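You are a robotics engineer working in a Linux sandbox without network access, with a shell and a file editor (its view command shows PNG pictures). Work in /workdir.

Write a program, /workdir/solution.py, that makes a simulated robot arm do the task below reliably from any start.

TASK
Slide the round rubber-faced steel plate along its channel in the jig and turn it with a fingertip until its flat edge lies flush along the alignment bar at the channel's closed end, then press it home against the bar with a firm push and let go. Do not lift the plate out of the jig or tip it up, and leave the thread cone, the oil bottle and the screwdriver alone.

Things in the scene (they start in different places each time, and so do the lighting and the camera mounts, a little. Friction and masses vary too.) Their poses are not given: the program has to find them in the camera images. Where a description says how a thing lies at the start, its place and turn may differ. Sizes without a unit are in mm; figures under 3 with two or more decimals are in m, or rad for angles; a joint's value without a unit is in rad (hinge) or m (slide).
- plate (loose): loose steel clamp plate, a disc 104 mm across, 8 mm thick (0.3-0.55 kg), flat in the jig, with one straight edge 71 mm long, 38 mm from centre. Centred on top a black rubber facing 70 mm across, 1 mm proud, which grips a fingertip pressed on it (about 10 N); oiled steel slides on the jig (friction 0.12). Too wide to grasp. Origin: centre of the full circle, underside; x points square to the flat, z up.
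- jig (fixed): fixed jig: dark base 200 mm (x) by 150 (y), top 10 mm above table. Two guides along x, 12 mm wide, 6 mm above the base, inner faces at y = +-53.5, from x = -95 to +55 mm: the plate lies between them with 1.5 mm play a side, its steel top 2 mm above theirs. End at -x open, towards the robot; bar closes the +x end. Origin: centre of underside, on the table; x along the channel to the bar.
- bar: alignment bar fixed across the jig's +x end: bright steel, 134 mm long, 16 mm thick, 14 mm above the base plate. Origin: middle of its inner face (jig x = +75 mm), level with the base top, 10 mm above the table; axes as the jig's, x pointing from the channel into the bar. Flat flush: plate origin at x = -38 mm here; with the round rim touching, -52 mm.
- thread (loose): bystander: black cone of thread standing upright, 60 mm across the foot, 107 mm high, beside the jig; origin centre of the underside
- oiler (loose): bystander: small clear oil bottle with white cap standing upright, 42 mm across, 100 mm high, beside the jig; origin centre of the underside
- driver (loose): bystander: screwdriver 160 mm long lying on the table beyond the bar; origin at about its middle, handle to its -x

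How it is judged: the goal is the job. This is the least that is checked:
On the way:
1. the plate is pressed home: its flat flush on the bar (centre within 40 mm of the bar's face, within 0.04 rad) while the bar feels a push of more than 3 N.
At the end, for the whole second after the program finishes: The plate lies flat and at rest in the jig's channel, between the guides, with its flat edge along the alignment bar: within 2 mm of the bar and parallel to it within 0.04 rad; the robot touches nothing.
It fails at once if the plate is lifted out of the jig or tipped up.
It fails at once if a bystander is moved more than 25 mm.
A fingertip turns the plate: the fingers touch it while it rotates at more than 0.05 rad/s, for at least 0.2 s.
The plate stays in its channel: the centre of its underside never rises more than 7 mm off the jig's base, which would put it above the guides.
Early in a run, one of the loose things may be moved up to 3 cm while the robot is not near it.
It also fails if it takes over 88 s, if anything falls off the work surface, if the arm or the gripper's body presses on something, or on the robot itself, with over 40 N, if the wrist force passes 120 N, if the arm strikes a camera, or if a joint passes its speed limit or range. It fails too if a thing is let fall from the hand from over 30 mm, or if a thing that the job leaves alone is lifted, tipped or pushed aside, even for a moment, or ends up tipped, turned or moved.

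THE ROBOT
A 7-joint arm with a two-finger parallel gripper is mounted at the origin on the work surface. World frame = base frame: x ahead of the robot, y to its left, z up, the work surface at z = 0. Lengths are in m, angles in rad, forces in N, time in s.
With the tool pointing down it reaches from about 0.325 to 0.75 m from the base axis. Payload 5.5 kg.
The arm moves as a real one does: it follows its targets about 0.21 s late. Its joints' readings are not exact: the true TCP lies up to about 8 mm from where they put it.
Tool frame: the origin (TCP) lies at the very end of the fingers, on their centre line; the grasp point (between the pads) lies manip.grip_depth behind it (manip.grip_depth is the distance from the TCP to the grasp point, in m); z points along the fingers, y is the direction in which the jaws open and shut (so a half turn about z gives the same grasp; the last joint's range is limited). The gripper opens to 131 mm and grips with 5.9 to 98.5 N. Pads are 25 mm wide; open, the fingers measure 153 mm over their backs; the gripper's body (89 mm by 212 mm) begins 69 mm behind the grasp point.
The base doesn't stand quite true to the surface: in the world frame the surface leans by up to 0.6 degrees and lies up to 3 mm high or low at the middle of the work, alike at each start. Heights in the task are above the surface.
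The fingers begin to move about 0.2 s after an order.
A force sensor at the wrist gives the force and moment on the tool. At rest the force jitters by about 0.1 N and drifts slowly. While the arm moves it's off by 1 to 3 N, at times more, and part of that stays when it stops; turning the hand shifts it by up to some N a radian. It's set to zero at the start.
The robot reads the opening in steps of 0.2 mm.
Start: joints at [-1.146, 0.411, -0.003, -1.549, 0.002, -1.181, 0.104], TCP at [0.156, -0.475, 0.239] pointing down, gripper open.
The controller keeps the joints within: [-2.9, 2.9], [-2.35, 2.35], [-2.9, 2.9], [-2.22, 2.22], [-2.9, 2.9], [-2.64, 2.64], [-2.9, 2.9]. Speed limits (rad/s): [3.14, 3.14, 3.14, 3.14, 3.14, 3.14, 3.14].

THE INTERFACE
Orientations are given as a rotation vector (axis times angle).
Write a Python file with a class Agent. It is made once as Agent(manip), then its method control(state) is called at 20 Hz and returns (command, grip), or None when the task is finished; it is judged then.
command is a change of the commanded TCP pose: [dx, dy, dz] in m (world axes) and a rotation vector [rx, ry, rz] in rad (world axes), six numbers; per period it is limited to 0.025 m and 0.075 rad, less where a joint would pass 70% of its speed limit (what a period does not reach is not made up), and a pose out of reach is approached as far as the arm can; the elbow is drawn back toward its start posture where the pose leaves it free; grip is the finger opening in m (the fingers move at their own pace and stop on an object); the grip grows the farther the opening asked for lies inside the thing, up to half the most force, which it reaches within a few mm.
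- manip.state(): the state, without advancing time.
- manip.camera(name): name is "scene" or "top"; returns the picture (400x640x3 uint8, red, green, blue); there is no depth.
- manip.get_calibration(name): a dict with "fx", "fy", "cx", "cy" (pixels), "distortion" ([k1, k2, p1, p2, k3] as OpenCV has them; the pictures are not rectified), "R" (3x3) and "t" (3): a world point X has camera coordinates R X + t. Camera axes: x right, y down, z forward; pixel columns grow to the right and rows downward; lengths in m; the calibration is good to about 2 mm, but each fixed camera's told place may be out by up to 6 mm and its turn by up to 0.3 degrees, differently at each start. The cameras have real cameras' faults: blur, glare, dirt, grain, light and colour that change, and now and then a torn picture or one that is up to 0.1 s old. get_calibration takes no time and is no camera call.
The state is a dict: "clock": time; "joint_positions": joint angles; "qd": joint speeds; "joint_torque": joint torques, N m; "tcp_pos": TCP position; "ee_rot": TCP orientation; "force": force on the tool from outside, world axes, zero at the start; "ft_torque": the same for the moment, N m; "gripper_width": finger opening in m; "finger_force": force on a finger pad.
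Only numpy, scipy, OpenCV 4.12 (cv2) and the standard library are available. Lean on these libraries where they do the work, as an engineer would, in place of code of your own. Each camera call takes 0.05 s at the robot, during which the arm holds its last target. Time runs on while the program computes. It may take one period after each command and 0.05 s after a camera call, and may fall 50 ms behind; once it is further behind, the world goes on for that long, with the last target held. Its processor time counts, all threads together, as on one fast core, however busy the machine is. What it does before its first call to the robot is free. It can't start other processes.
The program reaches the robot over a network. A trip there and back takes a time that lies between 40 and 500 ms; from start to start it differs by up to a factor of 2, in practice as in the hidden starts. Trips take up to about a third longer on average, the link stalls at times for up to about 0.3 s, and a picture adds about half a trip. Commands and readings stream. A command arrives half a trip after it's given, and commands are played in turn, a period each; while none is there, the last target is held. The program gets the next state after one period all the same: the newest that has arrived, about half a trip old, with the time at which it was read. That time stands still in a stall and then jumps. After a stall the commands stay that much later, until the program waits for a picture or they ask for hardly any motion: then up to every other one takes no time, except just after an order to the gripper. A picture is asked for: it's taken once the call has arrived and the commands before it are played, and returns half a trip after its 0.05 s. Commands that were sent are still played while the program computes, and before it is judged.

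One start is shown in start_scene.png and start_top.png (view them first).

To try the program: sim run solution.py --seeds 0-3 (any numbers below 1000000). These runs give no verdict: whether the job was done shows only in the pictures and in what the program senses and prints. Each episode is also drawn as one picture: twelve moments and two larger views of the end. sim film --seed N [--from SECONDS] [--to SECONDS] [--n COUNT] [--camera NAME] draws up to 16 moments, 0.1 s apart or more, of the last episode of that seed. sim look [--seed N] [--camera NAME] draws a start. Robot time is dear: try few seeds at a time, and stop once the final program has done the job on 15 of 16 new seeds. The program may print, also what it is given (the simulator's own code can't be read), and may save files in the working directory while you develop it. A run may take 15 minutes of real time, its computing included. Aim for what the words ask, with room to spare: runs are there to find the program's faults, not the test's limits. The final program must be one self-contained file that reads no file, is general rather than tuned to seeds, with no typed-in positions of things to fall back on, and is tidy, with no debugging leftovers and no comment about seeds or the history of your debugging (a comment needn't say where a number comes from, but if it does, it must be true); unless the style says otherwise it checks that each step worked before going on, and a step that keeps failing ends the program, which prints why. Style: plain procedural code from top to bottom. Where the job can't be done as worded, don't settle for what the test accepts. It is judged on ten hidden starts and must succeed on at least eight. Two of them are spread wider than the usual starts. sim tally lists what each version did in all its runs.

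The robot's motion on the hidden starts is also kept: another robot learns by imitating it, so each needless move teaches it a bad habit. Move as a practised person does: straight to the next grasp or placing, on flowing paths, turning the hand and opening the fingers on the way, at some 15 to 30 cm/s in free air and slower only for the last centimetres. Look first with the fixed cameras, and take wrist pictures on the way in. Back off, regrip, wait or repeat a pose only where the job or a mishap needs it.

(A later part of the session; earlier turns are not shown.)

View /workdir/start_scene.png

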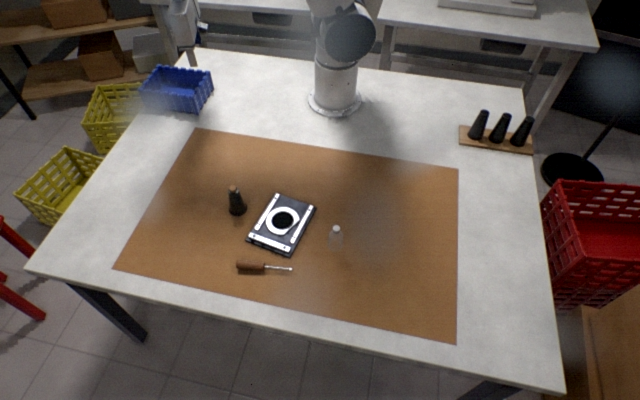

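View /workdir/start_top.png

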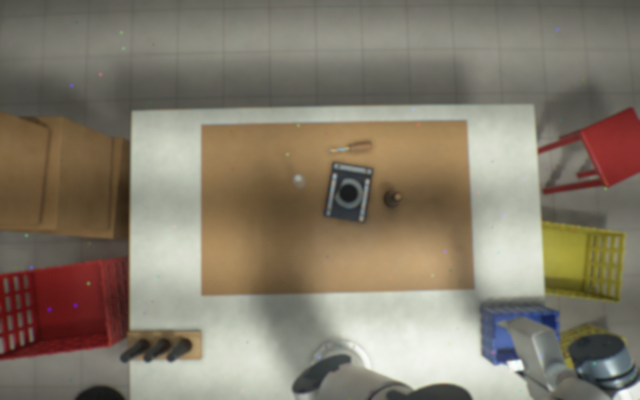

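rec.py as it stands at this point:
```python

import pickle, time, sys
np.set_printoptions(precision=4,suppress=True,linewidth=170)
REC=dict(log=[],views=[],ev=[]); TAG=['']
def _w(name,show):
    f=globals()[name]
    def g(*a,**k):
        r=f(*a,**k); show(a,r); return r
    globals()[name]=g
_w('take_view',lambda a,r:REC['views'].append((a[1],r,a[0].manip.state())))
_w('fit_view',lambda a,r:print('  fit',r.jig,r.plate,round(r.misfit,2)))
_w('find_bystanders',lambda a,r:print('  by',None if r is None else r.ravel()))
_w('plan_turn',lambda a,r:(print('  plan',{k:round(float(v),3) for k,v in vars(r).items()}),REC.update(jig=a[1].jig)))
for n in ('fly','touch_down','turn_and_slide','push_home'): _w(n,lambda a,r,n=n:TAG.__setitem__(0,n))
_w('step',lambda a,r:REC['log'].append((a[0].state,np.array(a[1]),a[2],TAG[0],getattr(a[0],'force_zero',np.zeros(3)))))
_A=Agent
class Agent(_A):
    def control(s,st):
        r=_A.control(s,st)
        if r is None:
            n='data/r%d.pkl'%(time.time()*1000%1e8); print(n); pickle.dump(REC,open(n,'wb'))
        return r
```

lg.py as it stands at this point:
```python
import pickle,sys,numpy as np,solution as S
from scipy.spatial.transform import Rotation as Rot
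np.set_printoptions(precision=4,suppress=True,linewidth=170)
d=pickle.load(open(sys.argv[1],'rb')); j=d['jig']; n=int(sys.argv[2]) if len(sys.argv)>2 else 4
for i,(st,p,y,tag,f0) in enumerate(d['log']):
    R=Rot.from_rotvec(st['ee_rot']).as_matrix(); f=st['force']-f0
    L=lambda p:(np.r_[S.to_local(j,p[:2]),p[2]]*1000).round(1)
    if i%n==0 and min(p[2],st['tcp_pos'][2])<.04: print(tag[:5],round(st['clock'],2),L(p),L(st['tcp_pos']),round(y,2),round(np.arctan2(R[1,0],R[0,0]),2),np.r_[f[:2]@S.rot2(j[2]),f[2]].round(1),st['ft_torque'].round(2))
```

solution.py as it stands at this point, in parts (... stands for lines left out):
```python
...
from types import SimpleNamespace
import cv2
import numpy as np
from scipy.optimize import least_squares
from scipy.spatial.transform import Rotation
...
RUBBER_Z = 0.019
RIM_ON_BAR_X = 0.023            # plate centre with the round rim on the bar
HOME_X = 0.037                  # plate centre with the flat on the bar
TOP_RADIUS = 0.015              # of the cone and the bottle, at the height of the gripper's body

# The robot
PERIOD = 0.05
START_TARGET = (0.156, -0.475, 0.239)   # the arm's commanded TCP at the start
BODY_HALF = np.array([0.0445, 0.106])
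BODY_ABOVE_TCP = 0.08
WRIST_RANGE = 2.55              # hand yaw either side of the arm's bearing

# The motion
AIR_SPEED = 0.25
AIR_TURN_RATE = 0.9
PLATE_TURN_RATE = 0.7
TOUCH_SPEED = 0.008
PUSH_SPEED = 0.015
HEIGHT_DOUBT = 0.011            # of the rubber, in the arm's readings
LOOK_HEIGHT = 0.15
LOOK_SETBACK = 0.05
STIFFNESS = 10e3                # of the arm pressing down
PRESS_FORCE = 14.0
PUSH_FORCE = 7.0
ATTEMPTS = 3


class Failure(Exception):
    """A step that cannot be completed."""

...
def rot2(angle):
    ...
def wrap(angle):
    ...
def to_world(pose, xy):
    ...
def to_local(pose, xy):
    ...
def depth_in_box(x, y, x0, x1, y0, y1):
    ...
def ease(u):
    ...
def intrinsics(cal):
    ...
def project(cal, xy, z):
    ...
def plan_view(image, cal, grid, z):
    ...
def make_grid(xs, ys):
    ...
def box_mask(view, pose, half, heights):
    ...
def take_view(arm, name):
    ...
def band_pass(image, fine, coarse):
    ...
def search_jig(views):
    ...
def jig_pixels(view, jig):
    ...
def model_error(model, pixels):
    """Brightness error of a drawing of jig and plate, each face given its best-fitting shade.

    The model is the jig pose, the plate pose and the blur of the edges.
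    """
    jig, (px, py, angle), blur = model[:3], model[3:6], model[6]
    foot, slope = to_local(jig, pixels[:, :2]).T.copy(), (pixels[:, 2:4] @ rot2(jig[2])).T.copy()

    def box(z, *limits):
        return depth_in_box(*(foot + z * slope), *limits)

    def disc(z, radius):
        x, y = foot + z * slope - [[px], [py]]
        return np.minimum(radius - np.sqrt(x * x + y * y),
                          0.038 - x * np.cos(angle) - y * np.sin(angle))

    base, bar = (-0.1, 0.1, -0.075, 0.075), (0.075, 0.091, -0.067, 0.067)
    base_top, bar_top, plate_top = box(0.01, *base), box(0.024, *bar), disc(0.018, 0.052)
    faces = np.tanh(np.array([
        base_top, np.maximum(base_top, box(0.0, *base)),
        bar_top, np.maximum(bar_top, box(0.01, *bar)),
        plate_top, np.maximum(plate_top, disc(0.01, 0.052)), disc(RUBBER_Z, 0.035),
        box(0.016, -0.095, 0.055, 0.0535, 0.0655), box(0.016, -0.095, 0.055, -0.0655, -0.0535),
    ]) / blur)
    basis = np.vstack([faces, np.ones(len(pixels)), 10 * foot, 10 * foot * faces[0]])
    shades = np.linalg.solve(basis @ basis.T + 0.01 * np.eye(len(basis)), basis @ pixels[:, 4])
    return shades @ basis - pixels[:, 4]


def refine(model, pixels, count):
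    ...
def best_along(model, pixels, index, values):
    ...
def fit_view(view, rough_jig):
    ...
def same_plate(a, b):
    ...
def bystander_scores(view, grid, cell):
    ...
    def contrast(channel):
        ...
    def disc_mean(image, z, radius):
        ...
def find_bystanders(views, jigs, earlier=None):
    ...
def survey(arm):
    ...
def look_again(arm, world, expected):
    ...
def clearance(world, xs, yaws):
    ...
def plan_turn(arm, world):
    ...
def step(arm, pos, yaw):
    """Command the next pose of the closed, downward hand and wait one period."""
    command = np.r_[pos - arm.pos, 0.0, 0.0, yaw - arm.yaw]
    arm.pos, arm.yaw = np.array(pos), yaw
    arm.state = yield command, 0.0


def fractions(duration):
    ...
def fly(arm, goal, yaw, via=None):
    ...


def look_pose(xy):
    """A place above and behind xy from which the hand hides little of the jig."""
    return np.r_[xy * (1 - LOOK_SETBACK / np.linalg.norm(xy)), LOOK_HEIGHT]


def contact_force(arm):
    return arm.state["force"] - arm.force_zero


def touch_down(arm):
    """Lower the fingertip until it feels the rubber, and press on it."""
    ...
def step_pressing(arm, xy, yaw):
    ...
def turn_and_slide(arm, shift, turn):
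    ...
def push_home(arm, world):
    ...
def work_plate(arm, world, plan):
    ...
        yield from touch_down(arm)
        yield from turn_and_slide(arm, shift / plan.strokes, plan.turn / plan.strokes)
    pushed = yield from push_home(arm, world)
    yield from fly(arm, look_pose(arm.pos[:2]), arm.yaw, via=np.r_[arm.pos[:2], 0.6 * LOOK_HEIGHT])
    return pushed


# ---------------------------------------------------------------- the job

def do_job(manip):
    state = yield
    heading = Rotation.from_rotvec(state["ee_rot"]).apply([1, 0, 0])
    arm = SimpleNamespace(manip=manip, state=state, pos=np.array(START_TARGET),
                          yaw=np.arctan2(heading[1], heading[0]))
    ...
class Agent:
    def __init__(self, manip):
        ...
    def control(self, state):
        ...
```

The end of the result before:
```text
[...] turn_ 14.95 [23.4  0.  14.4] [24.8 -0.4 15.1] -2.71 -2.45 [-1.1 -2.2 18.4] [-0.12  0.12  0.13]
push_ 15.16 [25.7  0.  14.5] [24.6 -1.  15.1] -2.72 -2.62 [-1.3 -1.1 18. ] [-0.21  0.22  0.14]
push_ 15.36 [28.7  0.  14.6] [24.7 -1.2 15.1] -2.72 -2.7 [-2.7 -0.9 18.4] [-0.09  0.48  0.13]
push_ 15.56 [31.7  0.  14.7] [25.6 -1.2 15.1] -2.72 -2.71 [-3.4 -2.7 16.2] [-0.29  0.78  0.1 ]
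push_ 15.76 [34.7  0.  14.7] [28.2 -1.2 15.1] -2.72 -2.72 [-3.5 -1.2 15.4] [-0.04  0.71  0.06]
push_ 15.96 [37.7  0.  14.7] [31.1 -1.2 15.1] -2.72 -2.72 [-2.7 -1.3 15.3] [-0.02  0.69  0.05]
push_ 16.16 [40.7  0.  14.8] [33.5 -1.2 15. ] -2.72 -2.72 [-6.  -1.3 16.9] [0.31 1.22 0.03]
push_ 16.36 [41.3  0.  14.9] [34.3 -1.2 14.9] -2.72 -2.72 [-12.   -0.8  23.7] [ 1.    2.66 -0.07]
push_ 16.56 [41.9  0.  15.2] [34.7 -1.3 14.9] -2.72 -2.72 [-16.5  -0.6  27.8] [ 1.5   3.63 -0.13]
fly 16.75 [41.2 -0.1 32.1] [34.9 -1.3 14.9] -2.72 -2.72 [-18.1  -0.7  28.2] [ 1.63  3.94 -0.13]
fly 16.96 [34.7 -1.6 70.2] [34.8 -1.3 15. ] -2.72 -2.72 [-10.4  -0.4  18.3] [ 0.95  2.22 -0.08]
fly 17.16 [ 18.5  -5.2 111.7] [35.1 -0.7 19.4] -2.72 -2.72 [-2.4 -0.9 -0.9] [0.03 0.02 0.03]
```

```bash
cd /workdir; python3 - <<'E'
s=open('solution.py').read()
a=s.index("def contact_force"); b=s.index("# ---------------------------------------------------------------- the job")
s=s[:a]+'''def down_force(arm):
    return arm.state["force"][2] - arm.force_zero[2]


def side_force(arm, jig):
    """Level force on the fingertips in the jig's axes.

    It is taken from the wrist moment, which shifts far less than the force when the hand turns.
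    """
    moment = arm.state["ft_torque"] - arm.moment_zero
    return np.array([-moment[1], moment[0]]) / SENSOR_LEVER @ rot2(jig[2])


def touch_down(arm):
    """Lower the fingertips until they feel the rubber, and press on it."""
    recent = []
    while True:
        recent.append((arm.state["force"], arm.state["ft_torque"]))
        arm.force_zero, arm.moment_zero = np.median(recent[-20:], axis=0)
        if down_force(arm) > 3.5:
            break
        if arm.pos[2] < RUBBER_Z - HEIGHT_DOUBT - 0.008:
            raise Failure("the fingertips found no plate under them")
        yield from step(arm, arm.pos - [0, 0, TOUCH_SPEED * PERIOD], arm.yaw)
    arm.rubber_z = arm.state["tcp_pos"][2]
    if arm.rubber_z > RUBBER_Z + HEIGHT_DOUBT + 0.003:
        raise Failure("the fingertips met something above the plate")
    arm.press_depth = PRESS_FORCE / STIFFNESS
    for _ in range(2):
        yield from step(arm, np.r_[arm.pos[:2], arm.rubber_z - arm.press_depth], arm.yaw)


def step_pressing(arm, jig, advance, turn):
    """One period on the plate: keep the pressure, and give way sideways to the guides."""
    lack = np.clip(PRESS_FORCE - down_force(arm), -15, 15)
    arm.press_depth = np.clip(arm.press_depth + PERIOD * lack / STIFFNESS, 0.0003, 0.0025)
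    arm.rubber_z += 0.1 * (arm.state["tcp_pos"][2] - arm.rubber_z)
    across = side_force(arm, jig)[1]
    give = GIVE_RATE * PERIOD * np.clip(across - np.clip(across, -1.0, 1.0), -5, 5)
    xy = arm.pos[:2] + rot2(jig[2]) @ [advance, give]
    yield from step(arm, np.r_[xy, arm.rubber_z - arm.press_depth], arm.yaw + turn)


def turn_and_slide(arm, jig, advance, turn):
    """Turn the plate with the wrist while sliding it up the channel."""
    duration = max(abs(turn) / PLATE_TURN_RATE, advance / 0.03, PERIOD)
    for share in np.diff(ease(fractions(duration)), prepend=0.0):
        yield from step_pressing(arm, jig, share * advance, share * turn)


def push_home(arm, jig):
    """Slide on until the bar pushes back firmly; returns whether it did."""
    firm = 0
    while firm < 8 and to_local(jig, arm.pos[:2])[0] < HOME_X + 0.03:
        firm += -side_force(arm, jig)[0] > PUSH_FORCE
        yield from step_pressing(arm, jig, 0.0 if firm else PUSH_SPEED * PERIOD, 0.0)
    return firm > 0


def work_plate(arm, world, plan):
    """Land on the rubber, turn, push home and lift off; returns whether the push was felt."""
    centre = to_world(world.jig, world.plate[:2])
    advance = plan.x_end - world.plate[0]
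    yield from fly(arm, np.r_[centre, RUBBER_Z + HEIGHT_DOUBT], plan.yaw,
                   via=np.r_[centre, 0.6 * LOOK_HEIGHT])
    for stroke in range(plan.strokes):
        if stroke:
            yield from fly(arm, np.r_[arm.pos[:2], arm.rubber_z + 0.004], arm.yaw)
            yield from fly(arm, arm.pos, plan.yaw)
        yield from touch_down(arm)
        yield from turn_and_slide(arm, world.jig, advance / plan.strokes, plan.turn / plan.strokes)
    pushed = yield from push_home(arm, world.jig)
    yield from fly(arm, look_pose(arm.pos[:2]), arm.yaw, via=np.r_[arm.pos[:2], 0.6 * LOOK_HEIGHT])
    return pushed


'''+s[b:]
s=s.replace("yield command, 0.0","yield command, FINGER_GAP")
s=s.replace("WRIST_RANGE = 2.55","SENSOR_LEVER = 0.235            # wrist moment per newton of side force on the fingertips\nFINGER_GAP = 0.022\nWRIST_RANGE = 2.55")
s=s.replace("TOUCH_SPEED = 0.008","TOUCH_SPEED = 0.011").replace("PRESS_FORCE = 14.0","GIVE_RATE = 0.002               # sideways, m/s per newton\nPRESS_FORCE = 15.0").replace("PUSH_FORCE = 7.0","PUSH_FORCE = 8.0")
open('solution.py','w').write(s)
s=open('rec.py').read()
s=s.replace("getattr(a[0],'force_zero',np.zeros(3))","(getattr(a[0],'force_zero',np.zeros(3)),getattr(a[0],'moment_zero',np.zeros(3)))")
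open('rec.py','w').write(s)
s=open('lg.py').read()
s=s.replace("f=st['force']-f0","f=st['force']-f0[0]; m=st['ft_torque']-f0[1]").replace("st['ft_torque'].round(2)","(np.array([-m[1],m[0]])/.235@S.rot2(j[2])).round(1),m[2].round(2)").replace("<.04","<.02")
open('lg.py','w').write(s)
E
cat solution.py rec.py > x.py; sim run x.py --seeds 0-2 | tee out.txt; for f in $(grep -o 'data/r.*pkl' out.txt); do echo $f; python3 lg.py $f 4; done
```

```text
seed 0: ran (14.45 s, 0.27 s of it while the program computed)
  peaks (forces smoothed over 0.04 s; joint_speed as a share of its limit): {'wrist_N': 46.17, 'joint_speed': 0.29}
  printed:
      fit [ 0.6064 -0.0499 -0.4851] [ 0.0005  0.001  -2.2232] 0.32
      fit [ 0.6179 -0.0496 -0.4873] [ 0.0004  0.001  -2.2461] 0.27
      by [ 0.044 -0.188  0.008  0.184]
      by [ 0.044 -0.188  0.004  0.184]
      plan {'cost': 4.223, 'gap': 0.054, 'yaw': -1.253, 'turn': 2.223, 'strokes': 1.0, 'x_end': 0.011}
      fit [ 0.6063 -0.0499 -0.4824] [ 0.0006  0.001  -2.2093] 0.31
      by [ 0.044 -0.188  0.004  0.184]
      plan {'cost': 4.209, 'gap': 0.054, 'yaw': -1.253, 'turn': 2.209, 'strokes': 1.0, 'x_end': 0.011}
      fit [ 0.6067 -0.0504 -0.481 ] [ 0.0349 -0.0007  0.0185] 0.31
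    push felt: True; seen gap 2.1 mm, skew 0.019 rad
    done: the plate is home
    data/r19764172.pkl
seed 1: ran (17.42 s, 0.25 s of it while the program computed)
  peaks (forces smoothed over 0.04 s; joint_speed as a share of its limit): {'wrist_N': 44.41, 'joint_speed': 0.29}
  printed:
      fit [0.5812 0.1015 0.4487] [-0.0205 -0.0004  2.7625] 0.29
      fit [0.5722 0.1087 0.4495] [-0.0219 -0.0001  2.7841] 0.25
      by [ 0.012  0.14  -0.016 -0.152]
      by [ 0.012  0.144 -0.016 -0.152]
      plan {'cost': 6.596, 'gap': 0.018, 'yaw': 0.827, 'turn': -2.762, 'strokes': 1.0, 'x_end': -0.021}
      fit [0.5812 0.1016 0.4485] [-0.0205 -0.0004  2.7549] 0.3
      by [ 0.012  0.144 -0.016 -0.156]
      plan {'cost': 6.166, 'gap': 0.018, 'yaw': 0.827, 'turn': -2.755, 'strokes': 1.0, 'x_end': -0.02}
      fit [0.5819 0.1019 0.4494] [ 0.0362  0.0006 -0.0083] 0.27
    push felt: True; seen gap 0.8 mm, skew -0.008 rad
    done: the plate is home
    data/r19768134.pkl
seed 2: ran (12.23 s, 0.28 s of it while the program computed)
  peaks (forces smoothed over 0.04 s; joint_speed as a share of its limit): {'wrist_N': 52.79, 'joint_speed': 0.28}
  printed:
      fit [ 0.6131 -0.1036 -0.4026] [-0.0082  0.0004  1.3683] 0.3
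      fit [ 0.6165 -0.1111 -0.4133] [-0.0081  0.0004  1.3423] 0.23
      by [-0.004 -0.16  -0.02   0.172]
      by [ 0.    -0.156 -0.02   0.172]
      plan {'cost': 3.368, 'gap': 0.058, 'yaw': -1.253, 'turn': -1.368, 'strokes': 1.0, 'x_end': 0.011}
      fit [ 0.6131 -0.1035 -0.4027] [-0.0081  0.0004  1.3702] 0.3
      by [ 0.    -0.156 -0.02   0.172]
      plan {'cost': 3.37, 'gap': 0.058, 'yaw': -1.253, 'turn': -1.37, 'strokes': 1.0, 'x_end': 0.011}
      fit [ 0.6138 -0.1039 -0.4023] [ 0.0365  0.0008 -0.0132] 0.26
    push felt: True; seen gap 0.5 mm, skew -0.013 rad
    done: the plate is home
    data/r19762224.pkl
seed 0 drawn, picture: /workdir/pics/film_15_0.png
seed 1 drawn, picture: /workdir/pics/film_15_1.png
seed 2 drawn, picture: /workdir/pics/film_15_2.png
3 run
data/r19764172.pkl
touch 5.24 [ 0.6  1.  19.6] [ 0.8  0.7 23.8] -1.25 -1.25 [ 0.1 -0.2  0.4] [-0.  0.] 0.01
touch 5.43 [ 0.6  1.  17.4] [ 0.6  0.8 21.5] -1.25 -1.25 [-0.1 -0.   0. ] [ 0. -0.] -0.0
touch 5.64 [ 0.6  1.  15.2] [ 0.5  0.8 19.2] -1.25 -1.25 [-0.4  0.  -0.1] [-0.  0.] 0.0
touch 5.84 [ 0.6  1.  13. ] [ 0.5  0.8 16.9] -1.25 -1.25 [ 0.2  0.2 -0.4] [0. 0.] 0.0
turn_ 6.03 [ 0.6  1.  14.4] [ 1.2  0.8 15.8] -1.25 -1.25 [-1.6  0.3 11.5] [-2.  -0.3] 0.01
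turn_ 6.24 [ 0.8  1.  14.4] [ 2.6  0.9 15.7] -1.21 -1.25 [-2.2  0.  19.6] [-2.8 -0.6] 0.02
turn_ 6.44 [ 1.2  1.  14.4] [ 2.7  0.9 15.7] -1.13 -1.25 [-1.4 -0.1 16.2] [-1.9 -0.7] -0.08
turn_ 6.64 [ 1.7  1.  14.4] [ 3.   1.  15.8] -1.02 -1.22 [-0.2  0.3 15. ] [-0.5 -0.1] -0.08
turn_ 6.84 [ 2.4  1.  14.5] [ 5.   1.3 15.6] -0.87 -1.14 [-1.3 -0.2 27.8] [-1.8 -0.5] -0.13
turn_ 7.04 [ 3.2  1.  14.7] [ 6.5  1.3 15.6] -0.7 -1.02 [-1.  -0.7 31.2] [-0.4 -0.3] -0.15
turn_ 7.24 [ 4.1  1.  15. ] [ 7.3  1.3 15.6] -0.51 -0.88 [-1.8 -0.1 29.5] [-0.2 -0.1] -0.16
turn_ 7.44 [ 5.1  1.  15.3] [ 8.1  1.3 15.7] -0.3 -0.72 [-3.8 -0.7 29.5] [-0.3  0.1] -0.14
turn_ 7.64 [ 6.1  1.  15.4] [ 9.1  1.6 15.8] -0.1 -0.53 [-3.7 -2.9 28.9] [-0.5  0.3] -0.13
turn_ 7.84 [ 7.   1.  15.4] [10.4  2.  15.8] 0.11 -0.33 [-4.1 -3.  29. ] [-1.   0.4] -0.12
turn_ 8.03 [ 7.9  1.  15.5] [11.5  2.3 15.9] 0.31 -0.13 [-4.3 -4.9 28.1] [-1.   0.7] -0.11
turn_ 8.24 [ 8.8  1.8 15.5] [12.3  4.1 16. ] 0.49 0.08 [-5.  -2.  29.6] [-1.9  4.4] -0.14
turn_ 8.44 [ 9.6  3.6 15.6] [13.1  5.5 16. ] 0.65 0.28 [-5.6 -2.3 29.5] [-2.4  6.4] -0.14
turn_ 8.64 [10.2  5.6 15.6] [13.9  6.5 16.1] 0.78 0.46 [-4.2 -3.6 29.5] [-2.9  6.6] -0.13
turn_ 8.83 [10.7  7.5 15.7] [14.5  7.5 16.1] 0.88 0.61 [-4.6 -4.1 28.1] [-2.8  5. ] -0.11
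turn_ 9.04 [10.9  8.5 15.8] [14.5  8.2 16.2] 0.94 0.76 [-3.2 -7.2 25.6] [-2.   2.9] -0.06
push_ 9.24 [11.8  9.5 15.8] [13.8  8.6 16.2] 0.96 0.86 [-3.3 -5.5 23. ] [-2.5  4.2] -0.06
push_ 9.44 [14.8  9.7 15.9] [13.7  9.1 16.6] 0.96 0.93 [ -2.2 -10.9   7.9] [-0.4 -1.5] 0.06
push_ 9.63 [17.8  9.5 15.8] [14.1  9.4 16.5] 0.96 0.95 [ -2.3 -11.5   8.1] [-1.6 -1.9] 0.08
push_ 9.85 [20.8  9.2 15.7] [16.2 10.  16.4] 0.96 0.95 [ -3.  -11.1   8.4] [-2.  -1.5] 0.09
push_ 10.04 [23.8  9.  15.6] [18.9 10.  16.4] 0.96 0.95 [ -3.5 -10.7   7.9] [-2.  -1.4] 0.09
push_ 10.24 [26.7  8.9 15.4] [21.9  9.7 16.3] 0.96 0.95 [ -3.8 -10.8   8.7] [-2.1 -1.3] 0.09
push_ 10.44 [29.7  8.7 15.3] [24.9  9.5 16.2] 0.96 0.95 [ -3.7 -10.5   9.1] [-2.2 -1.4] 0.09
push_ 10.64 [32.7  8.6 15.1] [27.9  9.4 16.2] 0.96 0.95 [ -2.7 -11.5  10. ] [-2.3 -1.4] 0.1
push_ 10.84 [35.7  8.5 15. ] [31.   9.3 16.1] 0.96 0.95 [ -3.4 -11.3  10.6] [-2.5 -1.3] 0.09
push_ 11.03 [38.7  8.3 14.9] [34.   9.2 16. ] 0.96 0.95 [ -3.2 -11.1  11.5] [-2.6 -1.3] 0.09
push_ 11.24 [41.7  8.2 14.7] [37.1  9.1 16. ] 0.96 0.95 [ -4.2 -10.7  12.4] [-3.7 -1.2] 0.11
push_ 11.44 [43.2  8.1 14.7] [37.6  8.9 15.7] 0.96 0.96 [-12.5 -11.1  21.2] [-12.5  -1.1] 0.16
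push_ 11.64 [43.2  8.1 14.8] [37.7  8.8 15.5] 0.96 0.96 [-22.1 -10.9  31.7] [-21.9  -1. ] 0.16
fly 11.83 [43.2  8.1 19.5] [37.8  8.8 15.5] 0.96 0.96 [-27.7 -10.7  37.3] [-27.5  -1.1] 0.15
fly 12.04 [40.7  7.1 49.5] [37.8  8.8 15.4] 0.96 0.96 [-28.1 -10.7  36.9] [-28.   -1.2] 0.14
fly 12.24 [29.8  2.6 91.5] [37.8  8.8 15.7] 0.96 0.96 [-16.6  -9.7  13.8] [-15.4  -0.3] 0.14
data/r19768134.pkl
touch 5.61 [-20.5  -0.4  18.5] [-20.6  -0.4  22.6] 0.83 0.83 [-0.1  0.4 -0. ] [-0.  0.] 0.0
touch 5.81 [-20.5  -0.4  16.3] [-20.7  -0.3  20.3] 0.83 0.83 [-0.3 -0.1 -0.1] [-0. -0.] 0.0
touch 6.01 [-20.5  -0.4  14.1] [-20.7  -0.3  18.1] 0.83 0.83 [-0.3  0.1  0.2] [-0. -0.] 0.01
turn_ 6.22 [-20.5  -0.3  15.6] [-19.9  -0.9  17. ] 0.83 0.83 [-1.3  1.4 14.7] [-1.7  1.8] 0.01
turn_ 6.42 [-20.5   0.4  15.7] [-18.7  -1.7  16.8] 0.8 0.83 [-2.4  1.4 24.4] [-2.8  2.7] 0.01
turn_ 6.61 [-20.5   0.6  15.7] [-18.7  -1.6  16.9] 0.73 0.82 [-2.1 -0.1 17.7] [-2.7  0.9] 0.03
turn_ 6.81 [-20.5   0.6  15.7] [-18.3  -1.3  16.9] 0.63 0.8 [-0.9 -0.8 14.9] [-1.6 -0.1] 0.06
turn_ 7.01 [-20.5   0.6  15.7] [-17.3  -0.7  16.9] 0.5 0.73 [-0.6 -0.6 14.5] [-0.8  0.5] 0.08
turn_ 7.21 [-20.5   0.6  15.7] [-17.1  -0.4  16.9] 0.35 0.64 [ 0.  -0.6 13.6] [-0.2  0.8] 0.07
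turn_ 7.41 [-20.5   0.6  15.6] [-17.1  -0.3  16.8] 0.17 0.51 [ 0.  -1.7 14.4] [-0.   0.8] 0.07
turn_ 7.61 [-20.5   0.6  15.5] [-17.1  -0.3  16.7] -0.01 0.36 [ 0.7 -1.7 13.2] [0.1 0.8] 0.06
turn_ 7.81 [-20.5   0.6  15.5] [-17.1  -0.3  16.6] -0.21 0.19 [ 0.7 -1.8 15.3] [0.1 0.6] 0.05
turn_ 8.01 [-20.5   0.6  15.4] [-17.1  -0.3  16.5] -0.42 0.01 [ 0.7 -2.3 15.2] [0.2 0.4] 0.05
turn_ 8.21 [-20.5   0.6  15.3] [-17.1  -0.3  16.4] -0.63 -0.19 [ 1.5 -3.1 13.7] [0.1 0.1] 0.04
turn_ 8.41 [-20.5   0.6  15.2] [-17.1  -0.3  16.4] -0.84 -0.4 [ 1.3 -5.6 16. ] [-0.2 -0.2] 0.03
turn_ 8.6 [-20.5   0.6  15.2] [-17.1  -0.4  16.3] -1.04 -0.6 [ 0.1 -4.1 15.3] [-0.5 -0.4] 0.01
turn_ 8.81 [-20.5   0.6  15.1] [-17.1  -0.4  16.3] -1.23 -0.81 [-0.2 -7.1 16.6] [-0.8 -0.5] -0.01
turn_ 9.02 [-20.5   0.6  15.1] [-17.1  -0.5  16.2] -1.41 -1.02 [-2.  -7.3 16.4] [-1.1 -0.4] -0.01
turn_ 9.21 [-20.5   0.6  15.1] [-17.   -0.5  16.2] -1.56 -1.2 [-1.7 -7.  19. ] [-1.2 -0.2] -0.02
turn_ 9.41 [-20.5   0.6  15.1] [-17.   -0.5  16.2] -1.7 -1.38 [-2.8 -6.4 17.2] [-1.2 -0. ] -0.03
turn_ 9.61 [-20.5   0.6  15.2] [-17.   -0.5  16.2] -1.81 -1.54 [-3.7 -6.6 18.4] [-1.1  0.1] -0.04
turn_ 9.81 [-20.5   0.6  15.3] [-17.   -0.5  16.2] -1.88 -1.68 [-3.7 -7.8 19.3] [-1.1  0.2] -0.05
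turn_ 10.01 [-20.5   0.6  15.3] [-17.   -0.5  16.2] -1.92 -1.79 [-4.1 -6.8 18.1] [-1.   0.3] -0.05
push_ 10.21 [-19.    0.6  15.4] [-17.   -0.5  16.2] -1.93 -1.87 [-4.4 -6.5 18.2] [-0.7  1.1] -0.06
push_ 10.41 [-16.    0.7  15.5] [-16.9  -1.   16. ] -1.93 -1.91 [-5.9 -6.4 30.3] [-2.5  1.4] -0.0
push_ 10.61 [-13.    1.   15.8] [-16.3  -0.9  16. ] -1.93 -1.92 [-7.2 -5.8 30.6] [-4.3  2.1] -0.03
push_ 10.81 [-10.    1.6  15.8] [-14.1  -0.6  16. ] -1.93 -1.93 [-8.6 -4.7 31.7] [-5.3  2.7] -0.12
push_ 11.0 [-7.   2.3 15.7] [-11.6  -0.5  16. ] -1.93 -1.93 [-8.6 -5.5 32.5] [-5.2  2.5] -0.15
push_ 11.22 [-4.   2.7 15.7] [-8.9 -0.4 16. ] -1.93 -1.93 [-8.6 -5.8 35.2] [-5.4  1.8] -0.15
push_ 11.41 [-1.   2.9 15.7] [-6.6 -0.3 15.9] -1.93 -1.93 [-8.7 -6.4 38.3] [-5.8  1.5] -0.15
push_ 11.6 [ 2.   3.1 15.7] [-3.5 -0.3 15.9] -1.93 -1.93 [-9.1 -6.5 39. ] [-5.8  0.9] -0.15
push_ 11.81 [ 5.   3.1 15.7] [-0.5 -0.1 15.9] -1.93 -1.93 [-9.1 -6.8 39.7] [-5.9  0.8] -0.16
push_ 12.02 [ 8.   3.1 15.6] [ 2.6  0.  15.9] -1.93 -1.93 [-8.6 -7.6 40.1] [-6.  1.] -0.15
push_ 12.21 [11.   3.1 15.6] [ 5.5  0.1 15.9] -1.93 -1.93 [-8.9 -6.6 41. ] [-6.  1.] -0.15
push_ 12.41 [14.   3.1 15.6] [ 8.6  0.1 16. ] -1.93 -1.93 [-9.4 -6.8 41.4] [-6.   1.1] -0.16
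push_ 12.61 [17.   3.1 15.6] [11.6  0.1 16. ] -1.93 -1.93 [-9.1 -6.4 41.4] [-6.1  1.1] -0.16
push_ 12.81 [20.   3.1 15.6] [14.6  0.2 16. ] -1.93 -1.93 [-9.1 -6.7 39.7] [-5.9  0.9] -0.16
push_ 13.02 [23.   3.1 15.7] [17.7  0.4 16. ] -1.93 -1.93 [-9.2 -7.4 36.8] [-5.6  0.7] -0.14
push_ 13.21 [26.   3.1 15.7] [20.6  0.8 16.1] -1.93 -1.93 [-8.3 -7.  32.7] [-5.1  0.6] -0.14
push_ 13.41 [29.   3.1 15.8] [23.6  1.3 16.2] -1.93 -1.93 [-7.9 -7.4 25.6] [-4.2  0.3] -0.15
push_ 13.61 [32.   3.1 15.8] [26.7  1.9 16.4] -1.93 -1.93 [-7.1 -7.4 18.2] [-3.1  0. ] -0.15
push_ 13.82 [35.   3.1 15.9] [29.8  2.7 16.5] -1.93 -1.93 [-5.9 -7.5  9. ] [-1.9 -0.1] -0.15
push_ 14.01 [38.   3.1 15.9] [32.6  2.9 16.5] -1.93 -1.93 [-6.3 -6.9 10.7] [-2.1  0.2] -0.15
push_ 14.2 [41.   3.1 15.9] [34.5  2.9 16.5] -1.93 -1.93 [-8.2 -6.1 13.2] [-4.5  0.9] -0.16
push_ 14.42 [43.3  3.3 15.9] [35.8  2.9 16.3] -1.93 -1.93 [-13.9  -5.   17.1] [-9.9  2. ] -0.14
push_ 14.61 [43.3  4.1 16. ] [35.9  2.8 16.2] -1.93 -1.93 [-20.4  -3.3  24. ] [-16.9   3.6] -0.13
fly 14.81 [43.3  5.  17.2] [36.   2.8 16.2] -1.93 -1.93 [-25.1  -2.6  29.2] [-21.6   4.3] -0.14
fly 15.01 [41.9  5.4 40.9] [36.   2.8 16.1] -1.93 -1.93 [-28.3  -2.8  35.4] [-24.8   4.1] -0.14
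fly 15.22 [33.   7.6 81.2] [36.2  2.9 16.3] -1.93 -1.93 [-20.8  -8.7  15.8] [-15.4  -2.1] -0.13
data/r19762224.pkl
touch 5.0 [-8.1  0.4 17.9] [-8.2  0.1 21.3] -1.25 -1.25 [-0.3 -0.1 -0.8] [0. 0.] -0.0
touch 5.2 [-8.1  0.4 15.7] [-8.3  0.2 19.1] -1.25 -1.25 [-0.1 -0.  -0.3] [-0.  0.] -0.0
touch 5.4 [-8.1  0.4 13.5] [-8.3  0.2 16.9] -1.25 -1.25 [-0.6  0.2  0.2] [-0.  0.] -0.0
turn_ 5.6 [-8.1  0.4 14.2] [-7.7  0.1 15.6] -1.26 -1.25 [-2.3  0.6 12.1] [-2.3  0.1] -0.01
turn_ 5.79 [-7.3  0.4 14.2] [-6.8 -0.  15.6] -1.31 -1.25 [-2.1  0.1 16. ] [-2.8 -0.2] 0.0
turn_ 6.0 [-5.7  0.4 14.2] [-6.1 -0.1 15.6] -1.43 -1.27 [-1.6 -0.7 14. ] [-2.1 -0.8] 0.07
turn_ 6.2 [-3.4  0.3 14.1] [-3.8  0.3 15.6] -1.59 -1.34 [-0.6 -0.2 13.1] [-1.6 -1.1] 0.08
turn_ 6.4 [-0.7  0.3 14.1] [-1.9  0.5 15.5] -1.79 -1.47 [-1.1 -1.2 13.4] [-1.4 -0.7] 0.09
turn_ 6.6 [ 2.1  0.2 14. ] [ 0.3  0.2 15.5] -1.99 -1.64 [-0.9 -3.8 13.8] [-1.7 -2.2] 0.14
turn_ 6.8 [ 4.9 -0.8 13.9] [ 2.8 -1.3 15.4] -2.19 -1.83 [-0.2 -3.1 14.4] [-2.1 -4.1] 0.12
turn_ 7.0 [ 7.5 -2.2 13.9] [ 5.6 -1.9 15.3] -2.37 -2.03 [-0.7 -5.2 15.2] [-2.2 -4.4] 0.14
turn_ 7.19 [ 9.4 -3.2 13.8] [ 8.3 -2.4 15.2] -2.51 -2.22 [-1.6 -4.2 15.6] [-2.2 -3.1] 0.13
turn_ 7.4 [10.7 -3.5 13.8] [10.9 -2.8 15.2] -2.6 -2.4 [-2.4 -2.8 15.7] [-2.1 -1.2] 0.13
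push_ 7.59 [11.7 -3.5 13.7] [12.7 -3.1 15.1] -2.62 -2.52 [-1.5 -2.1 17. ] [-1.9 -0.2] 0.12
push_ 7.79 [14.8 -3.5 13.7] [13.6 -3.2 15.1] -2.62 -2.59 [-2.3 -2.5 14.6] [-1.2 -0.8] 0.13
push_ 8.0 [17.8 -3.5 13.7] [14.4 -3.3 15.1] -2.62 -2.62 [-3.5 -1.6 18.2] [-3.2  0.6] 0.09
push_ 8.2 [20.8 -3.5 13.7] [17.2 -3.3 15. ] -2.62 -2.62 [-4.1 -1.3 21.7] [-4.  1.] 0.05
push_ 8.4 [23.8 -3.5 13.8] [20.2 -3.4 15. ] -2.62 -2.62 [-4.  -1.1 22.2] [-4.2  0.9] 0.04
push_ 8.6 [26.8 -3.5 13.9] [23.1 -3.4 15. ] -2.62 -2.62 [-3.7 -1.5 19.9] [-3.9  0.7] 0.04
push_ 8.8 [29.8 -3.5 14. ] [25.9 -3.3 15.1] -2.62 -2.62 [-3.3 -1.8 16.7] [-3.3  0.4] 0.04
push_ 9.0 [32.8 -3.5 14. ] [28.6 -3.1 15.2] -2.62 -2.62 [-3.4 -1.7 10.7] [-2.3  0.2] 0.04
push_ 9.2 [35.8 -3.5 14. ] [31.2 -3.  15.1] -2.62 -2.62 [-5.  -1.1 13.5] [-4.7  1. ] 0.05
push_ 9.4 [37.3 -3.5 14. ] [31.8 -3.4 15. ] -2.62 -2.62 [-11.9  -1.4  20.1] [-11.9   0.8] 0.16
push_ 9.6 [37.3 -3.5 14.1] [31.9 -3.4 14.9] -2.62 -2.62 [-19.6  -1.1  28.1] [-20.    1.3] 0.19
fly 9.8 [37.2 -3.4 18.9] [32.  -3.4 14.8] -2.62 -2.62 [-24.3  -0.3  38. ] [-24.7   1.9] 0.18
fly 10.0 [34.5 -4.  49.1] [32.  -3.4 14.7] -2.62 -2.62 [-27.6  -0.1  46.3] [-28.   2.] 0.17
```

```bash
cd /workdir; cat > off2.py <<'E'
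import pickle,glob,sys,numpy as np,cv2,solution as S
np.set_printoptions(precision=4,suppress=True,linewidth=170)
for f in sorted(glob.glob('data/r*.pkl')):
    d=pickle.load(open(f,'rb')); V=d['views']; j=S.fit_view(V[0][1],d['jig']).jig
    print(f,*[(r.plate,round(r.misfit,2)) for r in (S.fit_view(v[1],j) for v in V[3:])])
E
python3 off2.py
python3 - <<'E'
s=open('solution.py').read()
s=s.replace('''    base_top, bar_top, plate_top = box(0.01, *base), box(0.024, *bar), disc(0.018, 0.052)
''','''    base_top, bar_top = box(0.01, *base), box(0.024, *bar)
    plate_top, plate_foot = (np.minimum(disc(z, 0.052), -bar_top) for z in (0.018, 0.01))
''').replace("np.maximum(plate_top, disc(0.01, 0.052))","np.maximum(plate_top, plate_foot)")
a=s.index("def push_home"); b=s.index("def work_plate")
s=s[:a]+'''def push_home(arm, jig):
    """Slide on into the bar, push firmly and ease off; returns whether the bar pushed back."""
    def bar_force():
        return -side_force(arm, jig)[0] - SLIDING_DRAG * down_force(arm)

    def place(pos):
        return to_local(jig, pos[:2])[0]

    limit, speed = HOME_X + 0.03, 0.0
    while bar_force() < PUSH_FORCE and place(arm.pos) < limit:
        if bar_force() > 0.4 * PUSH_FORCE:
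            limit = min(limit, place(arm.pos) + 0.012)
        wanted = np.interp(place(arm.pos), [HOME_X - 0.015, HOME_X], [SLIDE_SPEED, PUSH_SPEED])
        speed = min(wanted, speed + 0.008)
        yield from step_pressing(arm, jig, speed * PERIOD, 0.0)
    for _ in range(6):
        yield from step_pressing(arm, jig, 0.0, 0.0)
    pushed = bar_force() > 0.4 * PUSH_FORCE

    # Take most of the spring out of the arm, so that the fingertips do not flick as they leave.
    spring = np.clip(place(arm.pos) - place(arm.state["tcp_pos"]) - 0.001, 0.0, 0.005)
    for _ in range(4):
        yield from step_pressing(arm, jig, -spring / 4, 0.0)
    return pushed


'''+s[b:]
s=s.replace("PUSH_SPEED = 0.015","SLIDE_SPEED = 0.035\nPUSH_SPEED = 0.01").replace("advance / 0.03,","advance / SLIDE_SPEED,").replace("PUSH_FORCE = 8.0","SLIDING_DRAG = 0.18             # allowance for the plate's friction, per newton pressing on it\nPUSH_FORCE = 9.0")
open('solution.py','w').write(s)
E
echo; python3 off2.py
cat > chk.py <<'E'

_job=do_job
def do_job(manip):
    A=[]
    _w('survey',lambda a,r:A.extend([a[0],r]))
    yield from _job(manip)
    arm,world=A
    yield from fly(arm,np.array([.3,-.35,.2]),-.9)
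    for _ in range(8): yield from step(arm,arm.pos,arm.yaw)
    print('CHECK')
    for n in('scene','top','top'): fit_view(take_view(arm,n),world.jig)
E
cat solution.py rec.py chk.py > x.py; sim run x.py --seeds 0,3,4,5 | tee out.txt
```

```text
data/r19675845.pkl (array([0.0234, 0.001 , 0.5761]), np.float64(0.26)) (array([0.0234, 0.001 , 0.5753]), np.float64(0.26)) (array([ 0.0365,  0.0011, -0.02  ]), np.float64(0.27))
data/r19678420.pkl (array([-0.0084, -0.0015,  0.0453]), np.float64(0.29)) (array([-0.0084, -0.0014,  0.0462]), np.float64(0.3)) (array([ 0.0362, -0.0011, -0.0179]), np.float64(0.28))
data/r19680962.pkl (array([ 0.0213, -0.0017, -0.9902]), np.float64(0.32)) (array([ 0.0214, -0.0017, -0.9816]), np.float64(0.31)) (array([ 0.0345, -0.0012,  0.0097]), np.float64(0.32))
data/r19762224.pkl (array([ 0.0365,  0.0008, -0.0132]), np.float64(0.26))
data/r19764172.pkl (array([ 0.0349, -0.0007,  0.0172]), np.float64(0.31))
data/r19768134.pkl (array([ 0.0362,  0.0006, -0.0083]), np.float64(0.27))

data/r19675845.pkl (array([0.0235, 0.001 , 0.5793]), np.float64(0.26)) (array([0.0235, 0.0011, 0.5809]), np.float64(0.26)) (array([ 0.0369,  0.0011, -0.128 ]), np.float64(0.26))
data/r19678420.pkl (array([-0.0084, -0.0015,  0.0453]), np.float64(0.29)) (array([-0.0084, -0.0014,  0.0462]), np.float64(0.3)) (array([ 0.037 , -0.0012,  0.0664]), np.float64(0.26))
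data/r19680962.pkl (array([ 0.0215, -0.0017, -0.9895]), np.float64(0.32)) (array([ 0.0216, -0.0017, -0.9811]), np.float64(0.31)) (array([ 0.0347, -0.0013, -0.0124]), np.float64(0.32))
data/r19762224.pkl (array([ 0.0369,  0.0007, -0.122 ]), np.float64(0.26))
data/r19764172.pkl (array([ 0.0352, -0.0007,  0.0673]), np.float64(0.31))
data/r19768134.pkl (array([ 0.037 ,  0.0005, -0.1225]), np.float64(0.26))
seed 0: ran (17.46 s, 0.27 s of it while the program computed)
  peaks (forces smoothed over 0.04 s; joint_speed as a share of its limit): {'wrist_N': 42.15, 'joint_speed': 0.29}
  printed:
      fit [ 0.6064 -0.0499 -0.4851] [ 0.0005  0.001  -2.2232] 0.32
      fit [ 0.6179 -0.0496 -0.4873] [ 0.0004  0.001  -2.2461] 0.27
      by [ 0.044 -0.188  0.008  0.184]
      by [ 0.044 -0.188  0.004  0.184]
      plan {'cost': 4.223, 'gap': 0.054, 'yaw': -1.253, 'turn': 2.223, 'strokes': 1.0, 'x_end': 0.011}
      fit [ 0.6063 -0.0499 -0.4824] [ 0.0006  0.001  -2.2093] 0.31
      by [ 0.044 -0.188  0.004  0.184]
      plan {'cost': 4.209, 'gap': 0.054, 'yaw': -1.253, 'turn': 2.209, 'strokes': 1.0, 'x_end': 0.011}
      fit [ 0.6064 -0.0502 -0.4834] [ 0.0355 -0.0008 -0.0501] 0.3
    push felt: True; seen gap 1.5 mm, skew -0.050 rad
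    CHECK
      fit [ 0.6068 -0.0503 -0.4837] [ 0.035  -0.001  -0.0484] 0.32
      fit [ 0.6178 -0.0497 -0.4878] [ 0.0361 -0.0009  0.018 ] 0.27
      fit [ 0.6178 -0.0497 -0.4878] [ 0.0361 -0.0009  0.0181] 0.27
    done: the plate is home
    data/r19829597.pkl
seed 3: ran (14.99 s, 0.28 s of it while the program computed)
  peaks (forces smoothed over 0.04 s; joint_speed as a share of its limit): {'wrist_N': 90.4, 'joint_speed': 0.63}
  printed:
      fit [0.4873 0.0044 0.0843] [-0.031   0.0001  1.7372] 0.28
      fit [0.4843 0.0009 0.0813] [-0.0306  0.0006  1.7374] 0.24
      by [ 0.028  0.148 -0.004 -0.164]
      by [ 0.032  0.148 -0.008 -0.164]
      plan {'cost': 4.196, 'gap': 0.03, 'yaw': -0.533, 'turn': -1.737, 'strokes': 1.0, 'x_end': 0.011}
      fit [0.4873 0.0044 0.085 ] [-0.0311  0.0002  1.7331] 0.27
      by [ 0.032  0.148 -0.008 -0.164]
      plan {'cost': 4.046, 'gap': 0.03, 'yaw': -0.533, 'turn': -1.733, 'strokes': 1.0, 'x_end': 0.011}
      fit [0.4882 0.0046 0.0834] [ 0.0342  0.0013 -0.0044] 0.25
    push felt: True; seen gap 2.8 mm, skew -0.004 rad
    CHECK
      fit [0.4881 0.0046 0.084 ] [0.0343 0.0013 0.0441] 0.22
      fit [0.4845 0.0009 0.0792] [0.0358 0.0015 0.0138] 0.25
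      fit [0.4845 0.0009 0.0792] [0.0359 0.0014 0.0131] 0.25
    done: the plate is home
    data/r19827892.pkl
seed 4: ran (23.42 s, 0.36 s of it while the program computed)
  peaks (forces smoothed over 0.04 s; joint_speed as a share of its limit): {'wrist_N': 98.61, 'joint_speed': 0.28}
  printed:
      fit [ 0.5123  0.0018 -0.4096] [-0.0089  0.0009  1.7929] 0.31
      fit [ 0.5132  0.0036 -0.426 ] [-0.0083  0.      1.7942] 0.21
      by [ 0.048  0.172 -0.008 -0.156]
      by [ 0.052  0.172 -0.008 -0.16 ]
      plan {'cost': 4.199, 'gap': 0.03, 'yaw': -0.693, 'turn': -1.793, 'strokes': 1.0, 'x_end': 0.011}
      fit [ 0.513   0.0016 -0.4043] [-0.0096  0.001   1.8974] 0.36
      by [ 0.052  0.172 -0.008 -0.16 ]
      plan {'cost': 4.204, 'gap': 0.03, 'yaw': -0.613, 'turn': -1.897, 'strokes': 1.0, 'x_end': 0.011}
      fit [ 0.5145  0.0013 -0.4029] [0.0291 0.0014 0.662 ] 0.32
      fit [ 0.514   0.0015 -0.4046] [0.0293 0.0012 0.5357] 0.33
    push felt: True; seen gap 7.7 mm, skew 0.536 rad
      plan {'cost': 2.648, 'gap': 0.094, 'yaw': -1.951, 'turn': -0.536, 'strokes': 1.0, 'x_end': 0.029}
      fit [ 0.5144  0.001  -0.4031] [0.0327 0.0017 0.0121] 0.33
    push felt: True; seen gap 4.3 mm, skew 0.012 rad
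      plan {'cost': 2.012, 'gap': 0.093, 'yaw': -2.486, 'turn': -0.012, 'strokes': 1.0, 'x_end': 0.033}
      fit [ 0.514   0.0011 -0.4031] [0.0334 0.0014 0.0386] 0.33
    push felt: True; seen gap 3.6 mm, skew 0.039 rad
    stopped: the flat would not seat on the bar
    data/r19838023.pkl
seed 5: ran (22.58 s, 0.31 s of it while the program computed)
  peaks (forces smoothed over 0.04 s; joint_speed as a share of its limit): {'wrist_N': 83.09, 'joint_speed': 0.29}
  printed:
      fit [ 0.4878  0.1446 -0.2124] [-0.0341 -0.0003  1.3969] 0.29
      fit [ 0.4874  0.1487 -0.2223] [-0.0315 -0.0002  1.2726] 0.21
      by [ 0.    -0.148 -0.048  0.188]
      by [ 0.    -0.148 -0.052  0.188]
      plan {'cost': 3.493, 'gap': 0.048, 'yaw': -0.773, 'turn': -1.397, 'strokes': 1.0, 'x_end': 0.011}
      fit [ 0.4879  0.1446 -0.2134] [-0.0341 -0.0003  1.3912] 0.3
      by [ 0.    -0.148 -0.052  0.188]
      plan {'cost': 3.391, 'gap': 0.048, 'yaw': -0.773, 'turn': -1.391, 'strokes': 1.0, 'x_end': 0.011}
      fit [ 0.4878  0.1446 -0.213 ] [ 0.0362 -0.0013  0.1601] 0.3
    push felt: True; seen gap 0.8 mm, skew 0.160 rad
      plan {'cost': 2.176, 'gap': 0.087, 'yaw': -2.084, 'turn': -0.16, 'strokes': 1.0, 'x_end': 0.036}
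      fit [ 0.4879  0.1446 -0.2134] [ 0.0361 -0.0022  0.0992] 0.31
    push felt: True; seen gap 0.9 mm, skew 0.099 rad
      plan {'cost': 2.115, 'gap': 0.086, 'yaw': -2.164, 'turn': -0.099, 'strokes': 1.0, 'x_end': 0.036}
      fit [ 0.4879  0.1446 -0.2131] [ 0.0365 -0.0018  0.1474] 0.31
    push felt: True; seen gap 0.5 mm, skew 0.147 rad
    stopped: the flat would not seat on the bar
    data/r19835769.pkl
seed 0 drawn, picture: /workdir/pics/film_19_0.png
seed 3 drawn, picture: /workdir/pics/film_19_3.png
seed 4 drawn, picture: /workdir/pics/film_19_4.png
seed 5 drawn, picture: /workdir/pics/film_19_5.png
4 run
```

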